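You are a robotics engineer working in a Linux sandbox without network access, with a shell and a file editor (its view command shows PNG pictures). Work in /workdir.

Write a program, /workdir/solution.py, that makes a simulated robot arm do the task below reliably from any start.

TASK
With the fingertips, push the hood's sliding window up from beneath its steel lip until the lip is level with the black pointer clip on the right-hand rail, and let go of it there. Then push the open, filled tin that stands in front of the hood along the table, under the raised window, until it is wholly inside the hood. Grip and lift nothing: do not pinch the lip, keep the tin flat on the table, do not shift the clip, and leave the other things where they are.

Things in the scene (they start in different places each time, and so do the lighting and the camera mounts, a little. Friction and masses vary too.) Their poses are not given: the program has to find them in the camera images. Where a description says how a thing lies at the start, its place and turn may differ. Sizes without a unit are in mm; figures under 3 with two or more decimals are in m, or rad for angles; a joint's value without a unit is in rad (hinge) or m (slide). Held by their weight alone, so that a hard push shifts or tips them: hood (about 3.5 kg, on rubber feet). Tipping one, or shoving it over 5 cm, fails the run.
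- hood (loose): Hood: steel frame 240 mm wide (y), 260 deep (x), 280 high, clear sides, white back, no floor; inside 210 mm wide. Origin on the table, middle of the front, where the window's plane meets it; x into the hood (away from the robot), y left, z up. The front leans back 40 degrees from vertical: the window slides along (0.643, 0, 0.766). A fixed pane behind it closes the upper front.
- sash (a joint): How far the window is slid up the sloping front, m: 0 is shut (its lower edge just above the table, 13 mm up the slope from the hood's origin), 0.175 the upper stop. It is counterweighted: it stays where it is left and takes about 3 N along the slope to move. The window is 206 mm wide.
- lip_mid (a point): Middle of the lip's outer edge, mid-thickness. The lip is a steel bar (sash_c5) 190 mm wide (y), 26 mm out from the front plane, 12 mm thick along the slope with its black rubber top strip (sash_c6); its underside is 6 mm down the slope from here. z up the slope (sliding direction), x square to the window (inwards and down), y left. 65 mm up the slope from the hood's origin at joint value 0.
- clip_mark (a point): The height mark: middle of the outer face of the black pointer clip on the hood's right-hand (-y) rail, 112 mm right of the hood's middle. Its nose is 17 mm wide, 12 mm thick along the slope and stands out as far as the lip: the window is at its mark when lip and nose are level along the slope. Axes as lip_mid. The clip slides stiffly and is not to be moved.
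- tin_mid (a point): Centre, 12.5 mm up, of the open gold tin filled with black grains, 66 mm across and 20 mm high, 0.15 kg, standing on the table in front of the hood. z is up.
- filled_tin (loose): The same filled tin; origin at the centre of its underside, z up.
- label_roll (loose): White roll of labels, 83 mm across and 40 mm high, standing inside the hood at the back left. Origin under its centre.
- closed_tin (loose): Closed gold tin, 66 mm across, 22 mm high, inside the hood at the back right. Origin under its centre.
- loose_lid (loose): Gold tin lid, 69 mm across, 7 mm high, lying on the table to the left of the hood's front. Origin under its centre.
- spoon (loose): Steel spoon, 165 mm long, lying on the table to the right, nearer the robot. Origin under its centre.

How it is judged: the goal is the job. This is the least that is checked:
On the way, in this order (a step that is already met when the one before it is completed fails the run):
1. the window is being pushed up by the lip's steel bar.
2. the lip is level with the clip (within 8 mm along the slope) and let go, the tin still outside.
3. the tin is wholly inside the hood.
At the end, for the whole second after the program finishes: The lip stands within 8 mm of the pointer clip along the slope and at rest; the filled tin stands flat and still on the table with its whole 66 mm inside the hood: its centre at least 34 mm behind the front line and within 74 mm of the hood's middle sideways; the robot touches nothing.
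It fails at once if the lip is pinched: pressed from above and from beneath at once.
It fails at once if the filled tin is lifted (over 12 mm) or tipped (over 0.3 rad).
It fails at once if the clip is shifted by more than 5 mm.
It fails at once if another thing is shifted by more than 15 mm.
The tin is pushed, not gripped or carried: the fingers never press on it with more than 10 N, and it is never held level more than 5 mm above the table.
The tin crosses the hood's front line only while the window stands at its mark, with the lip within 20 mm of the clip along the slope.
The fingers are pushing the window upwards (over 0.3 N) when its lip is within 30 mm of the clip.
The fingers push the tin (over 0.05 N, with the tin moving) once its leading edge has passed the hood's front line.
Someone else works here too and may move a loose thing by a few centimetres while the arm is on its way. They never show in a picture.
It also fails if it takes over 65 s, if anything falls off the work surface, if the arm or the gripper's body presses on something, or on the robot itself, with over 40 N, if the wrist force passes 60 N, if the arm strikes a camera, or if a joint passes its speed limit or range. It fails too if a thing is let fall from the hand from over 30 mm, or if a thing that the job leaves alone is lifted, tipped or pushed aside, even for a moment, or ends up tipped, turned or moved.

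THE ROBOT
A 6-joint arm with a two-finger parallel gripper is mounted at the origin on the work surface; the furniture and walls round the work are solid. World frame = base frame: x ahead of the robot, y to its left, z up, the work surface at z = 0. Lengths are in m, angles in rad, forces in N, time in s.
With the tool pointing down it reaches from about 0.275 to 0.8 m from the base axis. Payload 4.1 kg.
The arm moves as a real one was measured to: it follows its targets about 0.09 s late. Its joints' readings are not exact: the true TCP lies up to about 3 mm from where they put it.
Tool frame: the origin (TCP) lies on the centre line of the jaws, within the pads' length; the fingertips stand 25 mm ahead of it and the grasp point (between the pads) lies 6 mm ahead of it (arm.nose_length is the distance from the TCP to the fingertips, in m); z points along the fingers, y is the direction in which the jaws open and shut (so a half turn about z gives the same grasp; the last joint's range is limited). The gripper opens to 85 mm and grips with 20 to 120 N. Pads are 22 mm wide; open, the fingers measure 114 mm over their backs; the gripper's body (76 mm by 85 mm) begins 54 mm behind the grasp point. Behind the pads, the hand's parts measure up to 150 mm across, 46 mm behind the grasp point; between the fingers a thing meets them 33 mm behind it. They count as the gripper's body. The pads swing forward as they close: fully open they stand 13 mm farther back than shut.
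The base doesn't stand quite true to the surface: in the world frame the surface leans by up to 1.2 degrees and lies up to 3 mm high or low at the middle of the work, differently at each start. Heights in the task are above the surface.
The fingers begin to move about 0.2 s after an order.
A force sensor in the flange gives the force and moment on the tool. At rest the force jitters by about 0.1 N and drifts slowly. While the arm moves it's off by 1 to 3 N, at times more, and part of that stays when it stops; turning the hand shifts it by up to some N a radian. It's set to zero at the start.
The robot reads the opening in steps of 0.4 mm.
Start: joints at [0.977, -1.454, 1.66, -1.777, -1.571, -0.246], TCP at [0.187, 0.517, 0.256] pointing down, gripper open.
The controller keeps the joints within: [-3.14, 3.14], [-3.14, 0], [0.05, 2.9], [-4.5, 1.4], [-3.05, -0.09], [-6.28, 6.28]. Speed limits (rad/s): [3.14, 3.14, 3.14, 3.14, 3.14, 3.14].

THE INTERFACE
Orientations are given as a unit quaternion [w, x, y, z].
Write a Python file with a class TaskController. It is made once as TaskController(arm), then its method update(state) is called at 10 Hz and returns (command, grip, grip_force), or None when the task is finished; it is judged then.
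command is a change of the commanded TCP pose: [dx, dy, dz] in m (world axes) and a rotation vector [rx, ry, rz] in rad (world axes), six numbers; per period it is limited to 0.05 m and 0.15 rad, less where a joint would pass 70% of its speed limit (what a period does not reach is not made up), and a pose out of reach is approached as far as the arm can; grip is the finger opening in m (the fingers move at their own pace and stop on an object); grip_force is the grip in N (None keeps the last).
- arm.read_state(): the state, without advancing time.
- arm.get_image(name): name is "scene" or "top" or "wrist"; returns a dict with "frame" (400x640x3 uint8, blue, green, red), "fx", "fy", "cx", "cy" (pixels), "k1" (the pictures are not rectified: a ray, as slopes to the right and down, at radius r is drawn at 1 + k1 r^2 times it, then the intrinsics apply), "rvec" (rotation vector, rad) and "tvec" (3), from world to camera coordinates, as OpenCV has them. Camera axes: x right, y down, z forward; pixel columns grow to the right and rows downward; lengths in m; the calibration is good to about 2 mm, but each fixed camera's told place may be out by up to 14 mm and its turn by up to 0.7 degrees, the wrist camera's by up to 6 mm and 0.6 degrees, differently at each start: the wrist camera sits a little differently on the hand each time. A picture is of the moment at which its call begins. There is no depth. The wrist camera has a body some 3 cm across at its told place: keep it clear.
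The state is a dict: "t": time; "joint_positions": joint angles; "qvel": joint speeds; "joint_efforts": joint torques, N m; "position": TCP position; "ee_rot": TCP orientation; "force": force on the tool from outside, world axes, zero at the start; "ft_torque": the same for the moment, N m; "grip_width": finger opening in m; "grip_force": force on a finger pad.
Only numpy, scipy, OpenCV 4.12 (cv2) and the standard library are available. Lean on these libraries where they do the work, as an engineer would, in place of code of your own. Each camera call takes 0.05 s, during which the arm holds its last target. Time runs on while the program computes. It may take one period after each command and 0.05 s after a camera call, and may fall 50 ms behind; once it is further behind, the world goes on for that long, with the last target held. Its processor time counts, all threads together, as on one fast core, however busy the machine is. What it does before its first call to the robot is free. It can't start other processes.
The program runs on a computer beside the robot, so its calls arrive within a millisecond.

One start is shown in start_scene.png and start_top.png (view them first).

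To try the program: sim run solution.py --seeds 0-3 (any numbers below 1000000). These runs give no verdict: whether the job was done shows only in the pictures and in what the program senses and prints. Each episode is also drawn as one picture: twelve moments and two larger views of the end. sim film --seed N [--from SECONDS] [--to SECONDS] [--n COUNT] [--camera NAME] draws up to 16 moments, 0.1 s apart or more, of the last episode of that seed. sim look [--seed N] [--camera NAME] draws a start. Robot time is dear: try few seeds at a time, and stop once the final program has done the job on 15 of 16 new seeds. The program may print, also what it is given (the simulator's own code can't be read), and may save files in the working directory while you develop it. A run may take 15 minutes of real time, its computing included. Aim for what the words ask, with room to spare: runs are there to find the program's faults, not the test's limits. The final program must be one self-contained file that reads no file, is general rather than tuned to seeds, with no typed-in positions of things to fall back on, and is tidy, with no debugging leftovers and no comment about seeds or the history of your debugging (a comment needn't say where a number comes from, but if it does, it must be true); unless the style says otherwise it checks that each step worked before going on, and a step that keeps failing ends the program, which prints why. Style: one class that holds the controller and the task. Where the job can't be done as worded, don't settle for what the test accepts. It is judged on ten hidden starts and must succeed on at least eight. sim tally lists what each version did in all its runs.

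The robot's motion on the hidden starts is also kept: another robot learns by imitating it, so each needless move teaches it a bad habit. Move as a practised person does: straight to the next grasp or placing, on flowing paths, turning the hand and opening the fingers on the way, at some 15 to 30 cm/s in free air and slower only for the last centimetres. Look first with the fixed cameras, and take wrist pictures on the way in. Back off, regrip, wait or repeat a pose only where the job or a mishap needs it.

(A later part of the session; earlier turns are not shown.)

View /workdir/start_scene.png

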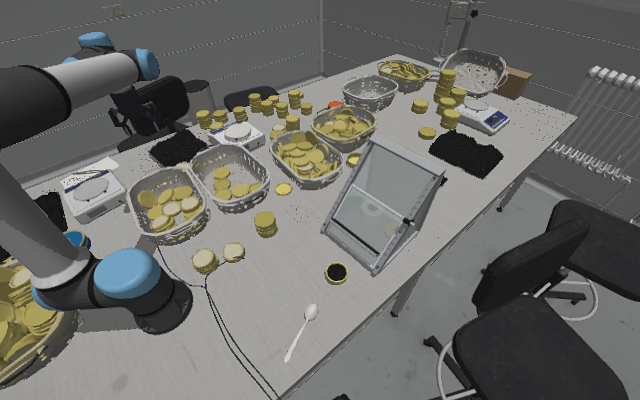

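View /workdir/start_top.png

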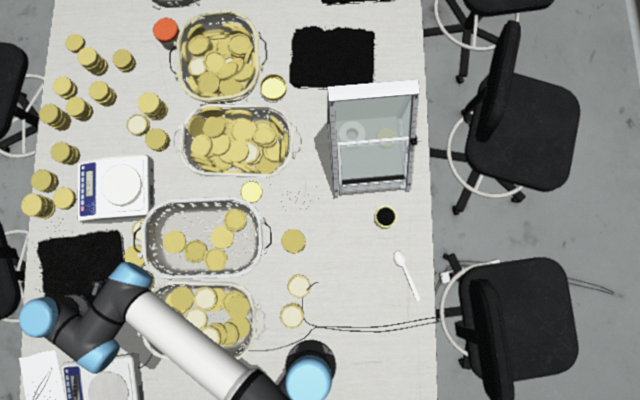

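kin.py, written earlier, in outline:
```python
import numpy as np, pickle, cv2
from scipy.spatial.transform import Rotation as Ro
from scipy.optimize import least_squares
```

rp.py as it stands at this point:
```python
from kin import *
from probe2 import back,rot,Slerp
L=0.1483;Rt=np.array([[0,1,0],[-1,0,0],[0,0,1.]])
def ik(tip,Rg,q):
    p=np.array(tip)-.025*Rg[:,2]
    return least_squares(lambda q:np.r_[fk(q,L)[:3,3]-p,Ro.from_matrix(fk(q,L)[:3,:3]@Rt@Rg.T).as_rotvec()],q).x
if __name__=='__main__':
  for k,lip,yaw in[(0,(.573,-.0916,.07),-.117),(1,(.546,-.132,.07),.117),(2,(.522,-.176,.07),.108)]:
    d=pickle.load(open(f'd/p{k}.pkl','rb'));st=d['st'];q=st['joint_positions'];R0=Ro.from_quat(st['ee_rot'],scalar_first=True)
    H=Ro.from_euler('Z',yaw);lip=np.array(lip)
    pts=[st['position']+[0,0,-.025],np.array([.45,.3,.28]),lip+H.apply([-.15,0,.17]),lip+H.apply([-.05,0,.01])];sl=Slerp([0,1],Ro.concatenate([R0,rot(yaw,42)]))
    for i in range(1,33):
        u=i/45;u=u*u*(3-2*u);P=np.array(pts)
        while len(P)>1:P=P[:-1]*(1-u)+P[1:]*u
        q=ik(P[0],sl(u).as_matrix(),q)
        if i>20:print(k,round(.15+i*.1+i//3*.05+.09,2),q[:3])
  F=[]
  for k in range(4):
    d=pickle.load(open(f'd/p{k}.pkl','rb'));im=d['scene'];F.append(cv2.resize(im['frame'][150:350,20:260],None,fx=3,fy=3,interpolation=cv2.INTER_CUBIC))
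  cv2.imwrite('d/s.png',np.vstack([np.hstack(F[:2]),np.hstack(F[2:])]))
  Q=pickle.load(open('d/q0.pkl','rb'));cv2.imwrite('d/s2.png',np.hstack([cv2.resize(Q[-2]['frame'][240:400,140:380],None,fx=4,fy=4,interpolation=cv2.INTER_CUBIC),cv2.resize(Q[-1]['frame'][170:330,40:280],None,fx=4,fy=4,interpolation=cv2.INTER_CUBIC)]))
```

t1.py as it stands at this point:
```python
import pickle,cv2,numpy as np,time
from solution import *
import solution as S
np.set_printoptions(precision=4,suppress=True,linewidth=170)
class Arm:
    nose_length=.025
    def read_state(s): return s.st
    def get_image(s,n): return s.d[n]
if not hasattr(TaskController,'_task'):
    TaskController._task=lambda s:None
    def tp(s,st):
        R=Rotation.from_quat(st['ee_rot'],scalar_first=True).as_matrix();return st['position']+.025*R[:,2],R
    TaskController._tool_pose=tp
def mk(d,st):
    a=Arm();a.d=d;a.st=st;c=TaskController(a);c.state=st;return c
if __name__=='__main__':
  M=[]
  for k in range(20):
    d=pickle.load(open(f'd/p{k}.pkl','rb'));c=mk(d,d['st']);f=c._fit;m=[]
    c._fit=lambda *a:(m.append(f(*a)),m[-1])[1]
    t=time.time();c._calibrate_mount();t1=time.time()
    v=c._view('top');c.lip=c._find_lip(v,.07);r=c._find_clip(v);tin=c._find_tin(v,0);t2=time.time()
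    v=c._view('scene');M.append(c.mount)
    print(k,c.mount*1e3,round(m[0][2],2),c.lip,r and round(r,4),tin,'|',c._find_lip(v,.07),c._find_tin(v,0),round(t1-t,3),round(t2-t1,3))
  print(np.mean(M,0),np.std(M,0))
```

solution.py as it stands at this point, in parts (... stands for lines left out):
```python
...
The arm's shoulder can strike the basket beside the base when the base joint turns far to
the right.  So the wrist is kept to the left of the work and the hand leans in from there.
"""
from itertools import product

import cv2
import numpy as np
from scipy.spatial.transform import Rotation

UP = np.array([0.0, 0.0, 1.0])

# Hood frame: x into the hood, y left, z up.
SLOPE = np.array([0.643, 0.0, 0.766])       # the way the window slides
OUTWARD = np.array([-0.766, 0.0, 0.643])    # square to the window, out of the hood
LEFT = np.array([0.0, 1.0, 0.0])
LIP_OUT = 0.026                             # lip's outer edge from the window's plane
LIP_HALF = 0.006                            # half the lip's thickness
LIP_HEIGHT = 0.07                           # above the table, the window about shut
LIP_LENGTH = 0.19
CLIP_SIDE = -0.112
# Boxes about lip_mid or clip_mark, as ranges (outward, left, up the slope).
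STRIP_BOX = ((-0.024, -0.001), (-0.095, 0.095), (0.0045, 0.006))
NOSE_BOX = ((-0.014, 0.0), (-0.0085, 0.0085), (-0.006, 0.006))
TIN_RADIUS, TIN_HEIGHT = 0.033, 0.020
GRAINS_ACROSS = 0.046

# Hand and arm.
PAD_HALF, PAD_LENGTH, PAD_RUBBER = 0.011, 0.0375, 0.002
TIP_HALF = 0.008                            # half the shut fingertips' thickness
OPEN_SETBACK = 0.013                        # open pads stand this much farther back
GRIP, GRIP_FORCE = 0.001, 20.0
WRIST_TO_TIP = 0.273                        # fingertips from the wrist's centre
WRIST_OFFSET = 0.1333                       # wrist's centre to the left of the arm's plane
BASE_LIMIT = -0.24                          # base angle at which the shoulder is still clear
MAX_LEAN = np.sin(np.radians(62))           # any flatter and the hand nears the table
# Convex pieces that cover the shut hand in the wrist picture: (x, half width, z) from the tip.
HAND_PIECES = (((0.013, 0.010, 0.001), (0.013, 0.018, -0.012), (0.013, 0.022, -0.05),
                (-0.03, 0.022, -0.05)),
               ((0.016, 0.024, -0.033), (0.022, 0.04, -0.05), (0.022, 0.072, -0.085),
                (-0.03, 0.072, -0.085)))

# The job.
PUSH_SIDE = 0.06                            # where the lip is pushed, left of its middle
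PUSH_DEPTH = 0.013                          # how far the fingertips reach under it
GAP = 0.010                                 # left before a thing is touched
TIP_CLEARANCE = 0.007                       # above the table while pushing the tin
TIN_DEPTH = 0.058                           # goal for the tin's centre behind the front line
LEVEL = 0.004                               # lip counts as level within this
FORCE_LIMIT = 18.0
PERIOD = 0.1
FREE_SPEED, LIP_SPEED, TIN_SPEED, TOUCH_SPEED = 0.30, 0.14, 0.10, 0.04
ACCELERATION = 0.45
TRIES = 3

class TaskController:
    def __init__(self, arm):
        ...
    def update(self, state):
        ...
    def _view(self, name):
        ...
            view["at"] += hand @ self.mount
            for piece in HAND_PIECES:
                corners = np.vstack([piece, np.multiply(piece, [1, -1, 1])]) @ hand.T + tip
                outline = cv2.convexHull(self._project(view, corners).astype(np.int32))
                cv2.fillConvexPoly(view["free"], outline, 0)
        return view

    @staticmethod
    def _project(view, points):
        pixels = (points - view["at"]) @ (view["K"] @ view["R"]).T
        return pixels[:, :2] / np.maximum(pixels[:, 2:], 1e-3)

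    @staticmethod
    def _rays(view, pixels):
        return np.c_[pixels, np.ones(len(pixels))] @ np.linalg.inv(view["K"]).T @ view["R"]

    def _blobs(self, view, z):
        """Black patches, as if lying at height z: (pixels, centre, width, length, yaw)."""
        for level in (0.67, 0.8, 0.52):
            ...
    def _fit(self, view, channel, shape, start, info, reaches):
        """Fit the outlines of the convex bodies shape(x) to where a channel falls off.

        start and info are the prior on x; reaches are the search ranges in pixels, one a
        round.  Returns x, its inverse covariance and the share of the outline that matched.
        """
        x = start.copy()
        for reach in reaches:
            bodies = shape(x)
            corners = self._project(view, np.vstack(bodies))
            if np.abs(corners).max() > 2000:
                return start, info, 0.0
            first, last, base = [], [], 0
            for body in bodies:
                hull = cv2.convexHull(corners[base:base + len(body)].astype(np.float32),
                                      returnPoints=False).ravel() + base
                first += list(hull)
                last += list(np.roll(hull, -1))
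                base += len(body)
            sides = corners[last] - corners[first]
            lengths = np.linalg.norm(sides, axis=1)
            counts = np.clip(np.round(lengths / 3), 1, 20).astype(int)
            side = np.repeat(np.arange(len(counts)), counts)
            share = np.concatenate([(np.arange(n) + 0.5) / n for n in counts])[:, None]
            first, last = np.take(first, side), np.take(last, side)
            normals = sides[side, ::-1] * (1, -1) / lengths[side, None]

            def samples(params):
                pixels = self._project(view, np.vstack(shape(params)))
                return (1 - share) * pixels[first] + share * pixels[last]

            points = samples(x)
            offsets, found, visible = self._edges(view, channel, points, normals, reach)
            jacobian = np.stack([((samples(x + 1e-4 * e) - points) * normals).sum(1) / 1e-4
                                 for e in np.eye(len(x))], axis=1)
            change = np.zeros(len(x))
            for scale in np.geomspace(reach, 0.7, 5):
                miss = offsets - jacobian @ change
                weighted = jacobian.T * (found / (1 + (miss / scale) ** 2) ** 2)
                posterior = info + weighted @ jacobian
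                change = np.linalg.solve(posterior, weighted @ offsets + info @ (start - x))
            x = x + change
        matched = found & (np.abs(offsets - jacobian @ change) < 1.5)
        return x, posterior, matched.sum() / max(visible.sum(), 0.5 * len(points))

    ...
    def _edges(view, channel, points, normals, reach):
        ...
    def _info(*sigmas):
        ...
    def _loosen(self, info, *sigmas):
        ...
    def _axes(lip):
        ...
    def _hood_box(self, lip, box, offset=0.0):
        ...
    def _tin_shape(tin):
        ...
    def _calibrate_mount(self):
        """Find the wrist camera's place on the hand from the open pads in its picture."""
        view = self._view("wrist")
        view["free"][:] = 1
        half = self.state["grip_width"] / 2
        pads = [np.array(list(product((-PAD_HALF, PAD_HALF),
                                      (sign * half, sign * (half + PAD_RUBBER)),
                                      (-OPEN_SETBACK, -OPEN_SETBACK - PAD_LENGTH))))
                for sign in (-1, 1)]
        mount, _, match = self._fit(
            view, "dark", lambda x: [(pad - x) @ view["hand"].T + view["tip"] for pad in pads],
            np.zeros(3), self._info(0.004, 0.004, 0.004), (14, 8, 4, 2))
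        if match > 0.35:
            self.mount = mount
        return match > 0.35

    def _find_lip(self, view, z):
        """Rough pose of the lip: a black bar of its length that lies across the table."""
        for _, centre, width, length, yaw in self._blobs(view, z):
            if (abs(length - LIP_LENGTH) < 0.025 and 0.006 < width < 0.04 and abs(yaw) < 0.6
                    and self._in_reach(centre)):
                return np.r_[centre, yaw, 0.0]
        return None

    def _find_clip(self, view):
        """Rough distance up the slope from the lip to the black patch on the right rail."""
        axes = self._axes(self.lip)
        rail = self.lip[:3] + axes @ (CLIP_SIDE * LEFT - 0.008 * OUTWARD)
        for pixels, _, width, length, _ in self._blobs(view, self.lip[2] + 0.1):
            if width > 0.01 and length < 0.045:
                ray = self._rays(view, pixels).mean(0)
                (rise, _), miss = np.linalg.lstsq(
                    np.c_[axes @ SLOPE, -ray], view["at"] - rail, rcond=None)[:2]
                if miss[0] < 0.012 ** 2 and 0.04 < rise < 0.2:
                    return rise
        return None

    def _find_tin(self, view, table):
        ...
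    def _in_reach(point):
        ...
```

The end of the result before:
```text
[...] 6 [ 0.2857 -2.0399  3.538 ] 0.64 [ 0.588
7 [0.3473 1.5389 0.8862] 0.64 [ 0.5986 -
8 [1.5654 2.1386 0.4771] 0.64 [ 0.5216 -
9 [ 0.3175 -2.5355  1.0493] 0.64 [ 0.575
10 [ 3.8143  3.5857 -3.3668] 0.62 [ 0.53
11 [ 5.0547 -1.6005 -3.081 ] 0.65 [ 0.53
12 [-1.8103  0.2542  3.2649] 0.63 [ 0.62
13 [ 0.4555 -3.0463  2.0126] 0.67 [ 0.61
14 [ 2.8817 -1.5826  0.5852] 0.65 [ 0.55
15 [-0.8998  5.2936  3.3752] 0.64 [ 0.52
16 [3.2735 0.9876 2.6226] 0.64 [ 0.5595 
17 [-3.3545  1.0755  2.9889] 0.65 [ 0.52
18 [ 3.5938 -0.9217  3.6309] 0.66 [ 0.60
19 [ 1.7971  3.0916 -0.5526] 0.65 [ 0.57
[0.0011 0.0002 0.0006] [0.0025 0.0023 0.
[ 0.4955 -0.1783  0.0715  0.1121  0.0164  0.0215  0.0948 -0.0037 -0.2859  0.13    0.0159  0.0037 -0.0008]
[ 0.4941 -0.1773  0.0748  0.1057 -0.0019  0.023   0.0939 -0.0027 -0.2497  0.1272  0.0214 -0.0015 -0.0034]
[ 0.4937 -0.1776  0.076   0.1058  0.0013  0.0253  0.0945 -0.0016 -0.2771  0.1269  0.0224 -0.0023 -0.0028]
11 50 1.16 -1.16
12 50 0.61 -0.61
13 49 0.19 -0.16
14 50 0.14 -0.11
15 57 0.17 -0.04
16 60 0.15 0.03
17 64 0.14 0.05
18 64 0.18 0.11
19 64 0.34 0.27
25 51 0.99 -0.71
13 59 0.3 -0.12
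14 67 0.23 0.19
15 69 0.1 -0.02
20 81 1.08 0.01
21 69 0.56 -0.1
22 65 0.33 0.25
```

```bash
cd /workdir; python3 - <<'E'
s=open('solution.py').read()
s=s.replace("STRIP_BOX = ((-0.024, -0.001), (-0.095, 0.095), (0.0045, 0.006))","STRIP_BOX = ((-0.0245, -0.0005), (-0.0945, 0.0945), (0.0055, 0.006))")
s=s.replace("NOSE_BOX = ((-0.014, 0.0)","NOSE_BOX = ((-0.020, 0.0)")
s=s.replace("PUSH_DEPTH = 0.013                          # how far the fingertips reach under it","PUSH_DEPTH = 0.016                          # how far the fingertips reach under it")
a=s.index("            counts = np.clip(");b=s.index("    @staticmethod\n    def _edges")
s=s[:a]+'''            counts = np.clip(np.round(lengths / 2), 1, 12).astype(int)
            side = np.repeat(np.arange(len(counts)), counts)
            share = np.concatenate([np.linspace(0, 1, n + 4)[2:-2] for n in counts])[:, None]
            first, last = np.take(first, side), np.take(last, side)
            normals = sides[side, ::-1] * (1, -1) / lengths[side, None]

            def samples(params):
                pixels = self._project(view, np.vstack(shape(params)))
                return (1 - share) * pixels[first] + share * pixels[last]

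            points = samples(x)
            offsets, found, visible = self._edges(view, channel, points, normals, reach)
            # The last unknown is how far blur has grown or shrunk the whole outline.
            jacobian = np.stack([((samples(x + 1e-4 * e) - points) * normals).sum(1) / 1e-4
                                 for e in np.eye(len(x))] + [np.ones(len(points))], axis=1)
            prior = block_diag(info, BLUR ** -2)
            miss = offsets
            for scale in np.geomspace(2 * reach, max(reach / 3, 1.0), 4):
                weighted = jacobian.T * (found / (1 + (miss / scale) ** 2) ** 2)
                covariance = np.linalg.inv(prior + weighted @ jacobian)
                change = covariance @ (weighted @ offsets + prior @ np.r_[start - x, 0])
                miss = offsets - jacobian @ change
            x = x + change[:-1]
        match = (found & (np.abs(miss) < 1.5)).sum() / max(visible.sum(), 0.6 * len(points))
        return x, np.linalg.inv(covariance[:-1, :-1]), match

'''+s[b:]
s=s.replace("from scipy.spatial","from scipy.linalg import block_diag\nfrom scipy.spatial")
s=s.replace("TRIES = 3\n","TRIES = 3\nBLUR = 0.3                                  # pixels by which an outline may grow or shrink\n")
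s=s.replace('''        if match > 0.35:
            self.mount = mount
        return match > 0.35
''','''        if match > 0.45:
            self.mount = mount
        return match > 0.45
''')
s=s.replace('''                return np.r_[centre, yaw, 0.0]
''','''                lip = np.r_[centre, yaw, 0.0]
                lip[:3] += centre - self._hood_box(lip, STRIP_BOX).mean(0)
                return lip
''').replace('''self._blobs(view, z):
            if (abs(length''','''self._blobs(view, z - 0.003):
            if (abs(length''').replace("0.008 * OUTWARD","0.011 * OUTWARD")
s+='''
    def _survey(self, cameras, find, what):
        """The first answer that find(view) gives on a fixed camera's picture."""
        for name in cameras * TRIES:
            answer = find(self._view(name))
            if answer is not None:
                return answer
        raise RuntimeError(f"the fixed cameras do not show {what}")

    def _find_hood(self, view):
        self.lip = self._find_lip(view, LIP_HEIGHT)
        return None if self.lip is None else self._find_clip(view)

    def _watch_lip(self, pushing=False):
        """Update the lip, and its distance from the clip, from a wrist picture."""
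        view = self._view("wrist")
        slope = self._axes(self.lip) @ SLOPE
        lip, info = self.lip.copy(), self._loosen(self.lip_info, 0.001, 0.001, 0.001, 0.002, 0.002)
        if pushing:
            lip[:3] += slope * max(0, (view["tip"] - self._under_lip(view["hand"])) @ slope)
            info = self._loosen(info, 0.002, 0.001, 0.002, 0.002, 0.002)
        else:
            rough = self._find_lip(view, lip[2])
            if rough is not None and 0.008 < np.linalg.norm(rough[:2] - lip[:2]) < 0.1:
                lip, info = rough, self._info(*LIP_DOUBT)
        lip, info, match = self._fit(view, "dark", lambda x: [self._hood_box(x, STRIP_BOX)],
                                     lip, info, (12, 6, 3, 2))
        if match < 0.75:
            return False
        if pushing:
            self.rise -= (lip - self.lip)[:3] @ slope
        self.lip, self.lip_info = lip, info
        clip, _, match = self._fit(
            view, "dark",
            lambda x: [self._hood_box(lip, NOSE_BOX, x @ np.array([SLOPE, LEFT, OUTWARD]))],
            np.array([self.rise, CLIP_SIDE, 0]), self._info(0.003, 0.002, 0.002), (8, 4, 2))
        if match > 0.45:
            self.rise = clip[0]
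        return True

    def _watch_tin(self, heading=None):
        """Update the tin from a wrist picture; heading is the way it is being pushed."""
        view = self._view("wrist")
        tin, info = self.tin.copy(), self._loosen(self.tin_info, 0.001, 0.001, 0.0005)
        if heading is not None:
            tin += heading * max(0, (view["tip"] - self._behind_tin(heading, view["hand"])) @ heading)
            info = self._loosen(info, 0.005, 0.005, 0.0005)
        rough = self._find_tin(view, tin[2])
        if rough is not None and np.linalg.norm(rough - tin) > 0.006:
            tin, info = rough, self._loosen(info, 0.02, 0.02, 0.001)
        tin, info, match = self._fit(view, "gold", self._tin_shape, tin, info, (12, 6, 3))
        if match < 0.6:
            return False
        self.tin, self.tin_info = tin, info
        return True

    def _tin_in_hood(self):
        """The tin's centre in the hood's frame: depth behind the front line, and side."""
        x, y, z = (self.tin - self.lip[:3]) @ self._axes(self.lip) + LIP_OUT * OUTWARD
        return x - z * SLOPE[0] / SLOPE[2], y

    # ------------------------------------------------------------------ hand poses

    def _tool_pose(self, state):
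        hand = Rotation.from_quat(state["ee_rot"], scalar_first=True).as_matrix()
        return state["position"] + self.arm.nose_length * hand[:, 2], hand

    @staticmethod
    def _unit(vector):
        return vector / np.linalg.norm(vector)

    @staticmethod
    def _lean(tip):
        """Sine of the sideways lean that keeps the base joint within BASE_LIMIT."""
        return min((WRIST_OFFSET - tip @ ARM_LEFT) / WRIST_TO_TIP, MAX_LEAN)

    def _hand_for(self, tip, forward, across=None):
        """Hand that leans sideways as it must and forward as wished, its camera uppermost.

        The side of the fingers that faces the camera is parallel to `across`, or level.
        """
        lean = max(self._lean(tip), 0.0)
        forward = min(forward, np.sqrt(MAX_LEAN ** 2 - lean ** 2))
        z = (forward * np.cross(ARM_LEFT, UP) - lean * ARM_LEFT
             - np.sqrt(1 - forward ** 2 - lean ** 2) * UP)
        x = self._unit(np.cross(z, np.cross(UP, z) if across is None else across))
        return np.column_stack([x, np.cross(z, x), z])

    def _blend(self, first, last, share, tip):
        """The hand part of the way between two rotations, leaning enough for this place."""
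        turn = Rotation.from_matrix(last @ first.T).as_rotvec()
        hand = Rotation.from_rotvec(turn * share).as_matrix() @ first
        lacking = np.arcsin(max(self._lean(tip), -1)) + np.arcsin(hand[:, 2] @ ARM_LEFT)
        axis = self._unit(np.cross(ARM_LEFT, hand[:, 2]))
        return Rotation.from_rotvec(axis * max(lacking, 0)).as_matrix() @ hand

    def _under_lip(self, hand):
        """Fingertip position at which the fingers' side just meets the lip's lower edge."""
        axes = self._axes(self.lip)
        slope, outward = axes @ SLOPE, axes @ OUTWARD
        edge = self.lip[:3] + axes @ (PUSH_SIDE * LEFT - LIP_HALF * SLOPE)
        inward = PUSH_DEPTH - np.abs(outward @ hand[:, :2]) @ (PAD_HALF, TIP_HALF)
        down = (PAD_HALF - inward * outward @ hand[:, 0]) / (slope @ hand[:, 0])
        return edge - inward * outward - down * slope

    def _behind_tin(self, heading, hand):
        """Fingertip position at which the fingers just meet the tin, to push it this way."""
        halves = hand[:, :2] * (PAD_HALF, TIP_HALF)
        contact = halves @ np.tanh(300 * heading @ halves)
        tip = self.tin - TIN_RADIUS * heading - contact
        tip[2] = self.tin[2] + TIP_CLEARANCE + np.abs(halves[2]).sum()
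        return tip

    def _tin_route(self):
        """Heading and distance from the tin to its place in the hood."""
        depth, side = self._tin_in_hood()
        way = self._axes(self.lip) @ (TIN_DEPTH - depth, 0, 0)
        remaining = TIN_DEPTH - depth
        way = self._axes(self.lip) @ (max(remaining, 0.06), np.clip(side, *TIN_LANE) - side, 0)
        return self._unit(way * (1, 1, 0)), remaining

    # ------------------------------------------------------------------ motion

    def _step(self, tip, hand):
        """Command one period's move; give up if the hand meets something."""
        move = tip - self.tip - self.arm.nose_length * (hand - self.hand)[:, 2]
        turn = Rotation.from_matrix(hand @ self.hand.T).as_rotvec()
        self.tip, self.hand = tip, hand
        yield np.r_[move, turn], GRIP, GRIP_FORCE
        force = self.state["force"]
        if np.linalg.norm(force) > FORCE_LIMIT:
            yield np.r_[0.01 * self._unit(force) - move, np.zeros(3)], GRIP, GRIP_FORCE
            raise RuntimeError(f"the hand met something with {np.linalg.norm(force):.0f} N")

    def _advance(self, remaining, top_speed, end_speed):
        """Distance to cover this period, speeding up and slowing down evenly."""
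        gain = ACCELERATION * PERIOD
        braking = np.sqrt(end_speed ** 2 + 2 * ACCELERATION * max(remaining, 0) + gain ** 2 / 4)
        self.speed = min(self.speed + gain, top_speed, max(braking - gain / 2, end_speed))
        return min(self.speed * PERIOD, max(remaining, 0))

    def _glide(self, plan, watch=None, what=None):
        """Follow the Bezier curve that plan() gives, with the hand it gives, as both change.

        watch() takes a wrist picture on the way in; it must succeed before the curve's end.
        """
        origin, first = self.tip, self.hand
        controls, last = plan()
        grid = np.linspace(0, 1, 200)
        basis = np.column_stack([(1 - grid) ** 3, 3 * grid * (1 - grid) ** 2,
                                 3 * grid ** 2 * (1 - grid), grid ** 3])
        phase, unseen, failures, seen = 0.0, 0, 0, watch is None
        while True:
            wanted, wanted_hand = plan()
            shift = np.linalg.norm(wanted - controls, axis=1).max()
            gain = 1.0 if shift < 0.002 else min(0.6, 0.008 / shift)
            controls = controls + gain * (wanted - controls)
            last = self._blend(last, wanted_hand, gain, controls[-1])
            curve = basis @ np.vstack([origin, controls])
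            arc = np.r_[0, np.cumsum(np.linalg.norm(np.diff(curve, axis=0), axis=1))]
            done = np.interp(phase, grid, arc)
            held = 0.0 if seen else 0.04
            held = max(held, min(2 * (1 - gain) * shift, 0.04))
            done += self._advance(arc[-1] - held - done, FREE_SPEED, TOUCH_SPEED / 2)
            phase = np.interp(done, arc, grid)
            tip = np.array([np.interp(phase, grid, axis) for axis in curve.T])
            share = min(done / arc[-1] / 0.93, 1.0)
            yield from self._step(tip, self._blend(first, last, share ** 2 * (3 - 2 * share), tip))
            remaining = arc[-1] - done
            if remaining < 1e-4 and gain == 1.0:
                return
            unseen += 1
            if watch and 0.012 < remaining < WATCH_RANGE and unseen >= 2:
                unseen, good = 0, watch()
                seen = seen or good
                failures += not seen and remaining < 0.045
                if failures >= TRIES:
                    raise RuntimeError(f"the wrist camera does not find {what}")

    # ------------------------------------------------------------------ the task

    def _task(self):
        self.tip, self.hand = self._tool_pose(self.state)
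        self.rise = self._survey(["top", "scene"], self._find_hood, "the lip and the clip")
        self.lip_info = self._info(*LIP_DOUBT)
        if not any(self._calibrate_mount() for _ in range(TRIES)):
            raise RuntimeError("the wrist camera does not find the finger pads")
        yield from self._reach_under_lip()
        yield from self._raise_window()
        self.tin = self._survey(["scene", "top"], lambda view: self._find_tin(view, 0.0), "the tin")
        self.tin_info = self._info(0.02, 0.02, 0.004)
        leave = self._axes(self.lip) @ (0.08 * OUTWARD - 0.015 * SLOPE)
        for _ in range(TRIES):
            yield from self._reach_behind_tin(leave)
            yield from self._push_tin()
            yield from self._withdraw()
            depth, side = self._tin_in_hood()
            if depth > TIN_RADIUS + 0.008 and abs(side) < 0.068:
                print(f"Done: lip {-1e3 * self.rise:+.1f} mm from the clip, tin {1e3 * depth:.0f} mm"
                      f" inside and {1e3 * side:+.0f} mm to the left.")
                return
            leave = 0.02 * UP
        raise RuntimeError("the tin does not get wholly inside the hood")

    def _reach_under_lip(self):
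        start = self.tip

        def plan():
            axes = self._axes(self.lip)
            hand = self._hand_for(self.lip[:3] + axes @ (PUSH_SIDE * LEFT - 0.03 * SLOPE), 0.55,
                                  axes @ LEFT)
            end = self._under_lip(hand) - GAP * axes @ SLOPE
            above = end - 0.2 * hand[:, 2]
            over = (start + above) / 2 + (0.06, 0, 0)
            over[2] = start[2] + 0.04
            return np.array([over, above, end]), hand

        yield from self._glide(plan, self._watch_lip, "the lip")

    def _raise_window(self):
        """Push the lip up the slope until the pictures show it level with the clip."""
        self.speed = 0.0
        start = self.tip
        for tick in range(80):
            slope = self._axes(self.lip) @ SLOPE
            remaining = (self._under_lip(self.hand) - self.tip) @ slope + self.rise
            if remaining > 0.001:
                touching = (self.tip - start) @ slope > GAP
                step = self._advance(remaining, LIP_SPEED if touching else TOUCH_SPEED, 0.015)
                yield from self._step(self.tip + step * slope, self.hand)
                if touching and tick % 3 == 0:
                    self._watch_lip(pushing=True)
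                    if (self.tip - self._under_lip(self.hand)) @ slope > 0.06:
                        raise RuntimeError("the lip does not follow the fingers")
                continue
            yield from self._step(self.tip, self.hand)
            if self._watch_lip(pushing=True) and self.rise < LEVEL:
                if self.rise < -0.008:
                    raise RuntimeError("the lip has passed the clip")
                return
        raise RuntimeError("the lip does not come level with the clip")

    def _reach_behind_tin(self, leave):
        start = self.tip

        def plan():
            heading, _ = self._tin_route()
            hand = self._hand_for(self.tin - (TIN_RADIUS + 2 * GAP) * heading, 0.3)
            end = self._behind_tin(heading, hand) - GAP * heading
            above = end + min(0.11, start[2]) * UP - 0.03 * heading
            return np.array([start + leave, above, end]), hand

        self.speed = 0.0
        yield from self._glide(plan, self._watch_tin, "the tin")

    def _push_tin(self):
        """Push the tin home, steering the fingertips to stay behind its centre."""
        heading, distance = self._tin_route()
        first, start = self.hand, self.tip
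        last = self._hand_for(self.tip + distance * heading, 0.4)
        failures = 0
        for tick in range(80):
            heading, remaining = self._tin_route()
            offset = self._behind_tin(heading, self.hand) - self.tip
            remaining += offset @ heading
            if remaining < 0.001:
                return
            travelled = np.linalg.norm(self.tip - start)
            step = self._advance(remaining, TIN_SPEED if travelled > GAP else TOUCH_SPEED, 0.02)
            steer = np.clip(0.5 * (offset - offset @ heading * heading), -0.005, 0.005)
            tip = self.tip + step * heading + steer
            share = min(travelled / (distance + GAP), 1.0)
            yield from self._step(tip, self._blend(first, last, share, tip))
            if tick % 2 and travelled > GAP:
                failures = 0 if self._watch_tin(heading) else failures + 1
                if failures >= TRIES:
                    raise RuntimeError("the wrist camera has lost the tin")
        raise RuntimeError("the tin does not reach its place")

    def _withdraw(self):
        """Take the fingers clear of the tin and the hood, and see where the tin stands."""
        heading, _ = self._tin_route()
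        self.tin += heading * max(0, (self.tip - self._behind_tin(heading, self.hand)) @ heading)
        away = self.tip + np.outer((0.02, 0.035, 0.04), -heading) + np.outer((0, 0.01, 0.03), UP)
        hand = self.hand
        self.speed = 0.0
        yield from self._glide(lambda: (away, hand))
        if not any(self._watch_tin() for _ in range(TRIES)):
            raise RuntimeError("the wrist camera has lost the tin")
'''
s=s.replace("        way = self._axes(self.lip) @ (TIN_DEPTH - depth, 0, 0)\n","")
s=s.replace("MAX_LEAN =","ARM_LEFT = np.array([-np.sin(BASE_LIMIT), np.cos(BASE_LIMIT), 0.0])\nMAX_LEAN =")
s=s.replace("LEVEL = 0.004 ","TIN_LANE = (-0.03, 0.0)                     # and for its place to the left of the middle\nLEVEL = 0.002 ")
s=s.replace("TRIES = 3\n","TRIES = 3\nWATCH_RANGE = 0.25                          # wrist pictures start this far from a goal\nLIP_DOUBT = (0.02, 0.02, 0.008, 0.05, 0.01)  # of a rough fix of the lip\n")
open('solution.py','w').write(s)
E
cat > mock.py <<'E'
# kinematic dry run with perfect perception: base angle, elbow, clearances
import numpy as np,sys
from solution import *
from kin import fk,least_squares,Ro
from rp import ik,L,Rt
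np.set_printoptions(precision=3,suppress=True,linewidth=190)
q0=np.array([0.977,-1.454,1.66,-1.777,-1.571,-0.246])
class A: nose_length=.025
class M(TaskController):
    def _survey(s,c,f,w):
        if 'lip' in w: s.lip=s.L.copy();return s.r
        return s.T.copy()
    def _calibrate_mount(s):return True
    def _watch_lip(s,pushing=False):
        s.pics+=1
        if pushing:
            u=s._axes(s.lip)@SLOPE;d=max(0,(s.tip-s._under_lip(s.hand))@u);s.lip[:3]+=u*d;s.rise-=d
        return True
    def _watch_tin(s,h=None):
        s.pics+=1
        if h is not None:s.tin+=h*max(0,(s.tip-s._behind_tin(h,s.hand))@h)
        return True
def seg(a,b,r,n=8):return np.c_[np.linspace(a,b,n),np.full(n,r)]
def box(P,lo,hi):return np.linalg.norm(np.maximum(0,np.maximum(np.array(lo)-P[:,:3],P[:,:3]-hi)),axis=1)-P[:,3]
def run(lip,yaw,dt,rise,verbose=False):
    c=M(A());c.L=np.r_[lip,.068,yaw,0];c.r=rise;c.pics=0;H=c._axes(c.L);c.T=c.L[:3]+H@np.r_[dt,-.068]
    O=c.L[:3]-H@(.067*SLOPE+.026*OUTWARD)
    T=fk(q0,L);st=dict(t=0,position=T[:3,3],ee_rot=Ro.from_matrix(T[:3,:3]@Rt).as_quat(scalar_first=True),force=np.zeros(3));q=q0;rows=[]
    while (o:=c.update(st)) is not None:
        qn=ik(c.tip,c.hand,q);dq=abs(qn-q).max()*10;q=qn;T,P=fk(q,L,True);z=c.hand[:,2];n=np.array([-np.sin(q[0]),np.cos(q[0]),0]);j5=(P[4]-P[3])/.0997
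        arm=np.vstack([seg(P[4]-.03*z,P[4]+.13*z,.045),seg(P[3]-.03*j5,P[4],.045),seg(P[2]-.03*n,P[3],.045)])
        loc=[(x*a,y*b,-d,0) for a,b,d in[(.011,.008,0),(.011,.015,.015),(.014,.022,.037),(.02,.033,.051),(.02,.064,.09),(.038,.03,.073),(.038,.043,.11),(.038,.043,.15),(.02,.05,.07)] for x in(-1,0,1) for y in(-1,0,1)]+[(.072,0,-.142,.025),(.05,0,-.16,.025)]
        loc=np.array(loc);hand=np.c_[loc[:,:3]@c.hand.T+c.tip,loc[:,3]];al=np.vstack([arm,hand]);body=np.vstack([arm,hand[27:]])
        clut=min(box(al,(.33,.01,0),(.41,.09,.065)).min(),box(al,(.12,-.01,0),(.28,.09,.05)).min(),box(al,(.02,.155,0),(.25,.5,.12)).min(),box(al,(.25,.12,0),(.48,.5,.12)).min(),box(al,(.52,.06,0),(.75,.4,.12)).min())
        up=seg(P[0]+.138*n,P[1]+.138*n,.06,20);selfc=(np.linalg.norm(al[:,None,:3]-up[:,:3],axis=2)-al[:,3:]-.06).min()
        B=np.array([OUTWARD,LEFT,SLOPE]).T;h=np.c_[(al[:,:3]-O)@H@B,al[:,3]];hb=np.c_[(body[:,:3]-O)@H@B,body[:,3]];sl=(c.lip[:3]-O)@H@SLOPE
        rail=min(box(h,(-.02,.105,0),(.008,.12,.37)).min(),box(h,(-.02,-.12,0),(.008,-.105,.37)).min(),box(h,(-.02,-.105,sl-.052),(.003,.105,.37)).min())
        lipc=box(hb,(0,-.095,sl-.006),(.026,.095,sl+.006)).min()
        tin=c.T if c.tin is None else c.tin;d=np.maximum(0,np.c_[np.linalg.norm(hand[:,:2]-tin[:2],axis=1)-.033,hand[:,2]-.02]);tc=np.linalg.norm(d,axis=1).min() if c.steps.gi_yieldfrom is not None and c.steps.gi_yieldfrom.__name__.startswith('_reach') else 1
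        rows.append([q[0],-q[2],q[4],-dq,-np.linalg.norm(o[0][3:]),clut,selfc,rail,lipc,(body[:,2]-body[:,3]).min(),tc])
        if verbose:print(len(rows),c.tip,round(np.linalg.norm(o[0][:3])*10,3),q,np.array(rows[-1][3:]))
    print(lip,yaw,dt,len(rows),c.pics,np.min(rows,0))
print('q1 -q3 q5 -dq -rot clutter self hood lip table tin')
for a in[((.56,-.13),0,(-.12,0),.115),((.52,-.18),.12,(-.13,-.02),.1),((.52,-.1),-.14,(-.14,.05),.1),((.52,-.1),.14,(-.17,-.05),.14),((.575,-.26),-.1,(-.127,.01),.1),((.62,-.09),.14,(-.11,.08),.1),((.53,-.2),-.14,(-.09,.08),.1),((.6,-.15),.1,(-.09,-.08),.14)]:run(*a)
run((.54,-.15),0,(-.12,0),.115,True)
E
python3 mock.py; sed -i 's/print(k,c.mount\*1e3.*/print(k,c.mount*1e3,round(m[0][2],2),r and round(r,4),c._find_hood(v))/' t1.py; python3 t1.py
```

```text
q1 -q3 q5 -dq -rot clutter self hood lip table tin
Done: lip +0.0 mm from the clip, tin 58 mm inside and +0 mm to the left.
(0.56, -0.13) 0 (-0.12, 0) 87 24 [-0.24  -2.567 -2.235 -1.827 -0.173  0.016  0.085  0.007  0.022  0.038  0.009]
Done: lip +0.0 mm from the clip, tin 58 mm inside and -20 mm to the left.
(0.52, -0.18) 0.12 (-0.13, -0.02) 87 24 [-0.309 -2.488 -2.652 -2.941 -0.231 -0.035  0.11   0.001  0.021  0.015  0.   ]
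Done: lip +0.0 mm from the clip, tin 58 mm inside and +5 mm to the left.
(0.52, -0.1) -0.14 (-0.14, 0.05) 88 25 [-0.24  -2.732 -1.935 -1.135 -0.104  0.     0.023  0.007  0.025  0.045  0.009]
Done: lip +0.0 mm from the clip, tin 58 mm inside and -32 mm to the left.
(0.52, -0.1) 0.14 (-0.17, -0.05) 95 27 [-0.24  -2.578 -2.651 -2.48  -0.203 -0.006  0.079  0.007  0.021  0.017  0.   ]
Done: lip +0.0 mm from the clip, tin 58 mm inside and +1 mm to the left.
(0.575, -0.26) -0.1 (-0.127, 0.01) 90 24 [-0.286 -2.339 -2.67  -2.779 -0.175 -0.038  0.152 -0.024  0.022  0.017  0.005]
Done: lip +0.0 mm from the clip, tin 58 mm inside and +10 mm to the left.
(0.62, -0.09) 0.14 (-0.11, 0.08) 86 24 [-0.24  -2.468 -1.815 -1.099 -0.115  0.002  0.113  0.007  0.023  0.048  0.009]
Done: lip +0.0 mm from the clip, tin 58 mm inside and +12 mm to the left.
(0.53, -0.2) -0.14 (-0.09, 0.08) 84 23 [-0.24  -2.536 -2.288 -1.646 -0.143  0.008  0.093  0.     0.023  0.033  0.009]
Done: lip +0.0 mm from the clip, tin 58 mm inside and -37 mm to the left.
(0.6, -0.15) 0.1 (-0.09, -0.08) 89 23 [-0.307 -2.324 -2.653 -2.573 -0.225 -0.003  0.156  0.007  0.021  0.016  0.   ]
1 [0.19  0.513 0.232] 0.045 [ 0.969 -1.46   1.666 -1.776 -1.571 -0.254] [-0.078 -0.     0.112  0.256  0.581  0.601  0.283  0.682]
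2 [0.196 0.506 0.233] 0.09 [ 0.954 -1.473  1.677 -1.775 -1.572 -0.268] [-0.156 -0.001  0.113  0.255  0.576  0.596  0.284  0.675]
3 [0.203 0.495 0.235] 0.135 [ 0.93  -1.491  1.694 -1.775 -1.574 -0.287] [-0.232 -0.005  0.115  0.254  0.567  0.588  0.285  0.664]
4 [0.214 0.48  0.236] 0.179 [ 0.9   -1.516  1.717 -1.776 -1.579 -0.308] [-0.306 -0.011  0.116  0.253  0.557  0.578  0.287  0.65 ]
5 [0.226 0.461 0.238] 0.223 [ 0.862 -1.547  1.746 -1.78  -1.588 -0.327] [-0.377 -0.022  0.118  0.251  0.545  0.566  0.289  0.632]
6 [0.241 0.439 0.24 ] 0.267 [ 0.817 -1.584  1.781 -1.79  -1.603 -0.341] [-0.447 -0.036  0.12   0.249  0.532  0.553  0.29   0.61 ]
7 [0.257 0.413 0.241] 0.295 [ 0.768 -1.625  1.822 -1.806 -1.624 -0.347] [-0.492 -0.051  0.121  0.245  0.519  0.539  0.29   0.584]
8 [0.272 0.387 0.242] 0.294 [ 0.719 -1.664  1.865 -1.829 -1.648 -0.343] [-0.488 -0.062  0.121  0.24   0.508  0.527  0.289  0.557]
9 [0.287 0.361 0.241] 0.293 [ 0.671 -1.702  1.908 -1.858 -1.676 -0.332] [-0.485 -0.071  0.12   0.235  0.497  0.505  0.287  0.531]
10 [0.302 0.335 0.24 ] 0.292 [ 0.622 -1.738  1.953 -1.893 -1.706 -0.315] [-0.484 -0.079  0.118  0.229  0.47   0.481  0.284  0.504]
11 [0.316 0.309 0.238] 0.291 [ 0.574 -1.771  1.998 -1.934 -1.738 -0.293] [-0.484 -0.086  0.116  0.222  0.443  0.458  0.28   0.478]
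12 [0.33  0.283 0.235] 0.291 [ 0.526 -1.801  2.043 -1.982 -1.771 -0.268] [-0.485 -0.091  0.112  0.214  0.416  0.433  0.274  0.451]
13 [0.343 0.256 0.231] 0.29 [ 0.477 -1.825  2.089 -2.036 -1.805 -0.24 ] [-0.543 -0.094  0.108  0.206  0.389  0.409  0.268  0.425]
14 [0.356 0.23  0.226] 0.29 [ 0.428 -1.843  2.135 -2.097 -1.839 -0.212] [-0.611 -0.096  0.102  0.197  0.362  0.386  0.261  0.398]
15 [0.369 0.203 0.221] 0.29 [ 0.378 -1.855  2.18  -2.166 -1.872 -0.184] [-0.683 -0.097  0.096  0.187  0.334  0.362  0.253  0.371]
16 [0.382 0.177 0.214] 0.29 [ 0.328 -1.859  2.224 -2.241 -1.903 -0.158] [-0.756 -0.096  0.088  0.177  0.306  0.338  0.243  0.345]
17 [0.394 0.15  0.206] 0.291 [ 0.277 -1.853  2.266 -2.325 -1.932 -0.134] [-0.832 -0.094  0.08   0.166  0.278  0.313  0.233  0.318]
18 [0.406 0.125 0.197] 0.292 [ 0.226 -1.837  2.305 -2.415 -1.958 -0.114] [-0.908 -0.091  0.07   0.156  0.25   0.288  0.222  0.291]
19 [0.418 0.099 0.187] 0.293 [ 0.174 -1.81   2.341 -2.513 -1.979 -0.098] [-0.981 -0.086  0.062  0.147  0.222  0.262  0.209  0.265]
20 [0.43  0.074 0.176] 0.294 [ 0.123 -1.771  2.373 -2.618 -1.996 -0.086] [-1.046 -0.079  0.063  0.139  0.195  0.237  0.196  0.238]
21 [0.442 0.049 0.163] 0.295 [ 0.071 -1.721  2.399 -2.728 -2.008 -0.08 ] [-1.097 -0.071  0.066  0.132  0.169  0.212  0.182  0.212]
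22 [0.454 0.025 0.149] 0.296 [ 0.02  -1.659  2.419 -2.84  -2.014 -0.081] [-1.128 -0.062  0.059  0.127  0.144  0.187  0.167  0.186]
23 [0.465 0.002 0.134] 0.297 [-0.029 -1.588  2.433 -2.954 -2.014 -0.088] [-1.132 -0.051  0.052  0.124  0.117  0.161  0.15   0.161]
24 [ 0.477 -0.019  0.117] 0.298 [-0.078 -1.51   2.438 -3.064 -2.008 -0.103] [-1.104 -0.039  0.051  0.124  0.092  0.132  0.133  0.137]
25 [ 0.49  -0.04   0.099] 0.299 [-0.124 -1.426  2.436 -3.168 -1.995 -0.126] [-1.04  -0.025  0.046  0.127  0.069  0.104  0.114  0.115]
26 [ 0.5   -0.057  0.082] 0.259 [-0.162 -1.351  2.427 -3.25  -1.978 -0.152] [-0.819 -0.01   0.036  0.132  0.051  0.08   0.097  0.098]
27 [ 0.51  -0.069  0.068] 0.214 [-0.192 -1.289  2.416 -3.311 -1.962 -0.178] [-0.62  -0.001  0.035  0.137  0.038  0.059  0.083  0.087]
28 [ 0.517 -0.078  0.056] 0.169 [-0.213 -1.239  2.404 -3.356 -1.95  -0.196] [-0.501 -0.     0.036  0.141  0.026  0.043  0.071  0.081]
29 [ 0.522 -0.085  0.047] 0.124 [-0.226 -1.202  2.393 -3.387 -1.942 -0.208] [-0.372 -0.     0.032  0.145  0.016  0.031  0.061  0.078]
30 [ 0.526 -0.089  0.041] 0.079 [-0.234 -1.178  2.386 -3.406 -1.937 -0.215] [-0.238 -0.     0.03   0.148  0.009  0.024  0.056  0.076]
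31 [ 0.527 -0.09   0.039] 0.025 [-0.236 -1.171  2.383 -3.412 -1.936 -0.217] [-0.076 -0.     0.029  0.149  0.007  0.022  0.054  0.076]
32 [ 0.53  -0.09   0.042] 0.04 [-0.235 -1.177  2.376 -3.397 -1.937 -0.216] [-0.149 -0.     0.031  0.151  0.007  0.022  0.057  1.   ]
33 [ 0.532 -0.09   0.045] 0.04 [-0.233 -1.184  2.368 -3.382 -1.938 -0.214] [-0.147 -0.     0.034  0.153  0.007  0.022  0.06   1.   ]
34 [ 0.535 -0.09   0.048] 0.04 [-0.232 -1.19   2.36  -3.367 -1.939 -0.213] [-0.146 -0.     0.036  0.156  0.007  0.022  0.063  1.   ]
35 [ 0.54  -0.09   0.055] 0.085 [-0.228 -1.202  2.343 -3.337 -1.941 -0.21 ] [-0.305 -0.     0.041  0.16   0.007  0.025  0.069  1.   ]
36 [ 0.549 -0.09   0.064] 0.13 [-0.224 -1.219  2.316 -3.292 -1.943 -0.206] [-0.454 -0.     0.049  0.166  0.007  0.026  0.079  1.   ]
37 [ 0.558 -0.09   0.075] 0.14 [-0.219 -1.235  2.286 -3.244 -1.946 -0.202] [-0.473 -0.     0.051  0.174  0.007  0.028  0.09   1.   ]
38 [ 0.567 -0.09   0.086] 0.14 [-0.214 -1.249  2.256 -3.199 -1.949 -0.198] [-0.457 -0.     0.051  0.181  0.007  0.032  0.101  1.   ]
39 [ 0.576 -0.09   0.097] 0.14 [-0.21  -1.261  2.225 -3.154 -1.951 -0.194] [-0.443 -0.     0.052  0.188  0.007  0.026  0.111  1.   ]
40 [ 0.585 -0.09   0.107] 0.14 [-0.206 -1.27   2.193 -3.111 -1.954 -0.19 ] [-0.431 -0.     0.054  0.196  0.007  0.028  0.122  1.   ]
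41 [ 0.594 -0.09   0.118] 0.14 [-0.202 -1.278  2.16  -3.069 -1.956 -0.187] [-0.419 -0.     0.059  0.203  0.007  0.032  0.133  1.   ]
42 [ 0.601 -0.09   0.127] 0.119 [-0.198 -1.284  2.132 -3.035 -1.958 -0.184] [-0.348 -0.     0.064  0.209  0.007  0.026  0.142  1.   ]
43 [ 0.606 -0.09   0.133] 0.074 [-0.196 -1.286  2.114 -3.013 -1.959 -0.182] [-0.213 -0.     0.068  0.212  0.007  0.026  0.148  1.   ]
44 [ 0.607 -0.09   0.135] 0.022 [-0.196 -1.287  2.108 -3.007 -1.96  -0.182] [-0.061 -0.     0.069  0.213  0.007  0.027  0.149  1.   ]
45 [ 0.607 -0.09   0.135] 0.0 [-0.196 -1.287  2.108 -3.007 -1.96  -0.182] [-0.    -0.     0.069  0.213  0.007  0.022  0.149  1.   ]
46 [ 0.603 -0.09   0.137] 0.045 [-0.197 -1.299  2.118 -3.005 -1.959 -0.182] [-0.117 -0.001  0.07   0.211  0.011  0.025  0.151  0.186]
47 [ 0.595 -0.09   0.14 ] 0.09 [-0.201 -1.321  2.137 -3.004 -1.96  -0.18 ] [-0.22  -0.006  0.073  0.207  0.02   0.031  0.155  0.182]
48 [ 0.582 -0.092  0.144] 0.134 [-0.205 -1.351  2.168 -3.008 -1.965 -0.166] [-0.307 -0.02   0.076  0.199  0.032  0.04   0.159  0.175]
49 [ 0.565 -0.094  0.147] 0.178 [-0.208 -1.385  2.21  -3.02  -1.98  -0.13 ] [-0.42  -0.044  0.078  0.189  0.048  0.053  0.161  0.165]
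50 [ 0.543 -0.098  0.148] 0.221 [-0.209 -1.418  2.262 -3.042 -2.011 -0.059] [-0.707 -0.08   0.08   0.176  0.066  0.07   0.162  0.152]
51 [ 0.516 -0.103  0.147] 0.263 [-0.206 -1.446  2.32  -3.072 -2.062  0.058] [-1.165 -0.124  0.084  0.16   0.085  0.089  0.16   0.137]
52 [ 0.487 -0.11   0.142] 0.29 [-0.199 -1.463  2.379 -3.1   -2.13   0.218] [-1.605 -0.162  0.09   0.144  0.108  0.111  0.155  0.122]
53 [ 0.459 -0.117  0.134] 0.287 [-0.192 -1.467  2.429 -3.118 -2.201  0.399] [-1.809 -0.174  0.087  0.128  0.131  0.129  0.147  0.108]
54 [ 0.432 -0.124  0.123] 0.287 [-0.19  -1.46   2.474 -3.128 -2.262  0.585] [-1.855 -0.172  0.076  0.114  0.139  0.144  0.137  0.094]
55 [ 0.407 -0.132  0.108] 0.288 [-0.195 -1.44   2.517 -3.143 -2.309  0.755] [-1.707 -0.157  0.065  0.1    0.143  0.158  0.123  0.079]
56 [ 0.386 -0.139  0.089] 0.284 [-0.208 -1.398  2.556 -3.186 -2.337  0.888] [-1.324 -0.125  0.052  0.088  0.143  0.173  0.106  0.061]
57 [ 0.373 -0.144  0.069] 0.243 [-0.222 -1.334  2.585 -3.259 -2.348  0.961] [-0.733 -0.074  0.038  0.079  0.137  0.184  0.086  0.042]
58 [ 0.367 -0.147  0.05 ] 0.201 [-0.231 -1.258  2.601 -3.344 -2.352  0.99 ] [-0.85  -0.033  0.025  0.075  0.129  0.191  0.068  0.026]
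59 [ 0.366 -0.148  0.035] 0.158 [-0.236 -1.187  2.605 -3.42  -2.351  0.991] [-0.762 -0.006  0.015  0.075  0.12   0.195  0.052  0.017]
60 [ 0.367 -0.149  0.023] 0.113 [-0.237 -1.135  2.602 -3.47  -2.351  0.991] [-0.521 -0.     0.009  0.077  0.113  0.197  0.041  0.013]
61 [ 0.369 -0.149  0.017] 0.068 [-0.236 -1.105  2.598 -3.495 -2.351  0.992] [-0.305 -0.     0.005  0.079  0.108  0.197  0.034  0.01 ]
62 [ 0.369 -0.149  0.015] 0.013 [-0.236 -1.099  2.597 -3.5   -2.351  0.992] [-0.057 -0.     0.004  0.08   0.107  0.197  0.033  0.009]
63 [ 0.373 -0.149  0.015] 0.04 [-0.233 -1.098  2.586 -3.487 -2.353  0.996] [-0.13  -0.     0.003  0.083  0.104  0.194  0.033  1.   ]
64 [ 0.377 -0.149  0.015] 0.039 [-0.232 -1.099  2.578 -3.48  -2.349  0.991] [-0.083 -0.006  0.002  0.086  0.101  0.19   0.033  1.   ]
65 [ 0.381 -0.149  0.015] 0.039 [-0.232 -1.099  2.569 -3.474 -2.344  0.986] [-0.083 -0.006  0.001  0.089  0.098  0.187  0.033  1.   ]
66 [ 0.389 -0.149  0.015] 0.084 [-0.228 -1.098  2.549 -3.454 -2.342  0.985] [-0.204 -0.006 -0.     0.096  0.091  0.179  0.033  1.   ]
67 [ 0.399 -0.149  0.015] 0.098 [-0.227 -1.096  2.527 -3.437 -2.333  0.976] [-0.218 -0.012 -0.     0.103  0.085  0.17   0.034  1.   ]
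68 [ 0.409 -0.149  0.015] 0.098 [-0.226 -1.095  2.506 -3.423 -2.323  0.964] [-0.21  -0.015  0.001  0.11   0.078  0.161  0.034  1.   ]
69 [ 0.419 -0.149  0.015] 0.098 [-0.226 -1.093  2.485 -3.409 -2.312  0.952] [-0.212 -0.015  0.003  0.116  0.072  0.153  0.034  1.   ]
70 [ 0.429 -0.149  0.015] 0.098 [-0.226 -1.09   2.464 -3.395 -2.301  0.94 ] [-0.213 -0.015  0.005  0.123  0.065  0.144  0.035  1.   ]
71 [ 0.439 -0.149  0.015] 0.098 [-0.225 -1.087  2.442 -3.382 -2.291  0.928] [-0.214 -0.015  0.007  0.13   0.059  0.136  0.035  1.   ]
72 [ 0.449 -0.148  0.015] 0.098 [-0.225 -1.083  2.421 -3.369 -2.28   0.916] [-0.215 -0.015  0.009  0.136  0.052  0.127  0.035  1.   ]
73 [ 0.459 -0.148  0.015] 0.098 [-0.225 -1.079  2.399 -3.355 -2.269  0.904] [-0.217 -0.015  0.011  0.143  0.046  0.119  0.035  1.   ]
74 [ 0.469 -0.148  0.015] 0.098 [-0.225 -1.075  2.377 -3.342 -2.258  0.892] [-0.218 -0.015  0.013  0.149  0.039  0.111  0.036  1.   ]
75 [ 0.479 -0.148  0.015] 0.098 [-0.225 -1.07   2.355 -3.33  -2.247  0.881] [-0.22  -0.015  0.015  0.156  0.033  0.103  0.036  1.   ]
76 [ 0.489 -0.148  0.015] 0.098 [-0.225 -1.065  2.333 -3.317 -2.236  0.869] [-0.221 -0.015  0.017  0.162  0.027  0.096  0.036  1.   ]
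77 [ 0.499 -0.148  0.015] 0.098 [-0.225 -1.059  2.311 -3.304 -2.225  0.858] [-0.223 -0.015  0.019  0.168  0.021  0.088  0.037  1.   ]
78 [ 0.509 -0.148  0.015] 0.098 [-0.226 -1.054  2.288 -3.291 -2.213  0.846] [-0.224 -0.015  0.021  0.174  0.015  0.081  0.037  1.   ]
79 [ 0.519 -0.148  0.015] 0.098 [-0.226 -1.047  2.266 -3.278 -2.202  0.835] [-0.226 -0.015  0.023  0.18   0.01   0.074  0.037  1.   ]
80 [ 0.528 -0.148  0.015] 0.089 [-0.227 -1.042  2.245 -3.267 -2.19   0.823] [-0.203 -0.015  0.025  0.186  0.008  0.067  0.037  1.   ]
81 [ 0.533 -0.148  0.015] 0.04 [-0.23  -1.041  2.238 -3.265 -2.179  0.81 ] [-0.129 -0.013  0.027  0.187  0.008  0.063  0.038  1.   ]
82 [ 0.528 -0.148  0.015] 0.045 [-0.232 -1.046  2.251 -3.274 -2.178  0.808] [-0.124 -0.     0.027  0.184  0.008  0.067  0.038  1.   ]
83 [ 0.519 -0.148  0.016] 0.089 [-0.235 -1.058  2.274 -3.288 -2.18   0.805] [-0.236 -0.003  0.026  0.178  0.012  0.074  0.039  1.   ]
84 [ 0.507 -0.148  0.022] 0.133 [-0.237 -1.083  2.305 -3.294 -2.187  0.803] [-0.307 -0.008  0.027  0.17   0.022  0.079  0.044  1.   ]
85 [ 0.498 -0.148  0.032] 0.135 [-0.238 -1.119  2.327 -3.281 -2.194  0.801] [-0.362 -0.008  0.03   0.163  0.035  0.081  0.054  1.   ]
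86 [ 0.494 -0.148  0.04 ] 0.092 [-0.239 -1.148  2.336 -3.262 -2.196  0.8  ] [-0.286 -0.002  0.035  0.16   0.043  0.08   0.062  1.   ]
87 [ 0.493 -0.148  0.045] 0.044 [-0.24  -1.162  2.339 -3.251 -2.196  0.799] [-0.143 -0.     0.037  0.159  0.046  0.08   0.067  1.   ]
Done: lip +0.0 mm from the clip, tin 58 mm inside and +0 mm to the left.
(0.54, -0.15) 0 (-0.12, 0) 87 24 [-0.24  -2.605 -2.353 -1.855 -0.174 -0.     0.075  0.007  0.022  0.033  0.009]
0 [ 3.2295 -2.151   1.0775] 0.67 0.1359 0.13846214018763972
1 [2.6624 3.8989 0.6926] 0.61 0.1257 0.12768840090878772
2 [ 4.5232 -0.8268 -1.4495] 0.63 0.1281 0.12859023374636497
3 [-0.3043 -0.4049  1.9391] 0.63 0.1215 0.12457851526744043
4 [-0.9458 -0.251  -5.2126] 0.62 0.1163 0.12036264984273522
5 [-4.1093 -1.5177 -3.2943] 0.58 0.1203 0.12405299002236009
6 [ 0.2074 -2.038   3.6077] 0.65 0.1125 0.11552384187606693
7 [0.3651 1.5507 0.905 ] 0.63 0.132 0.13975156072035255
8 [1.4963 2.1009 0.472 ] 0.63 0.1038 0.10785075615878183
9 [ 0.1755 -2.5374  0.9107] 0.66 0.1048 0.11608039134208306
10 [ 3.8383  3.617  -3.1196] 0.63 0.1137 0.11697633216589558
11 [ 4.8894 -1.692  -2.9905] 0.63 0.1418 0.14401257122681252
12 [-1.9121  0.2337  3.0747] 0.66 0.099 0.10189842800739918
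13 [ 0.3288 -3.044   2.1217] 0.66 0.1447 0.14698174137686923
14 [ 2.7624 -1.5714  0.4115] 0.65 0.1163 0.11937507890841821
15 [-0.9624  5.2607  3.2335] 0.61 0.1007 0.10236213292540469
16 [3.2022 0.9577 2.6373] 0.62 0.1227 0.12438672437600941
17 [-3.4264  1.0021  3.0136] 0.65 0.1183 0.12270705955560741
18 [ 3.4923 -0.9382  3.5412] 0.65 0.1062 0.11202742535286637
19 [ 1.7116  3.0941 -0.7996] 0.64 0.1272 0.13163611177813522
[0.0011 0.0002 0.0005] [0.0025 0.0023 0.0025]
```

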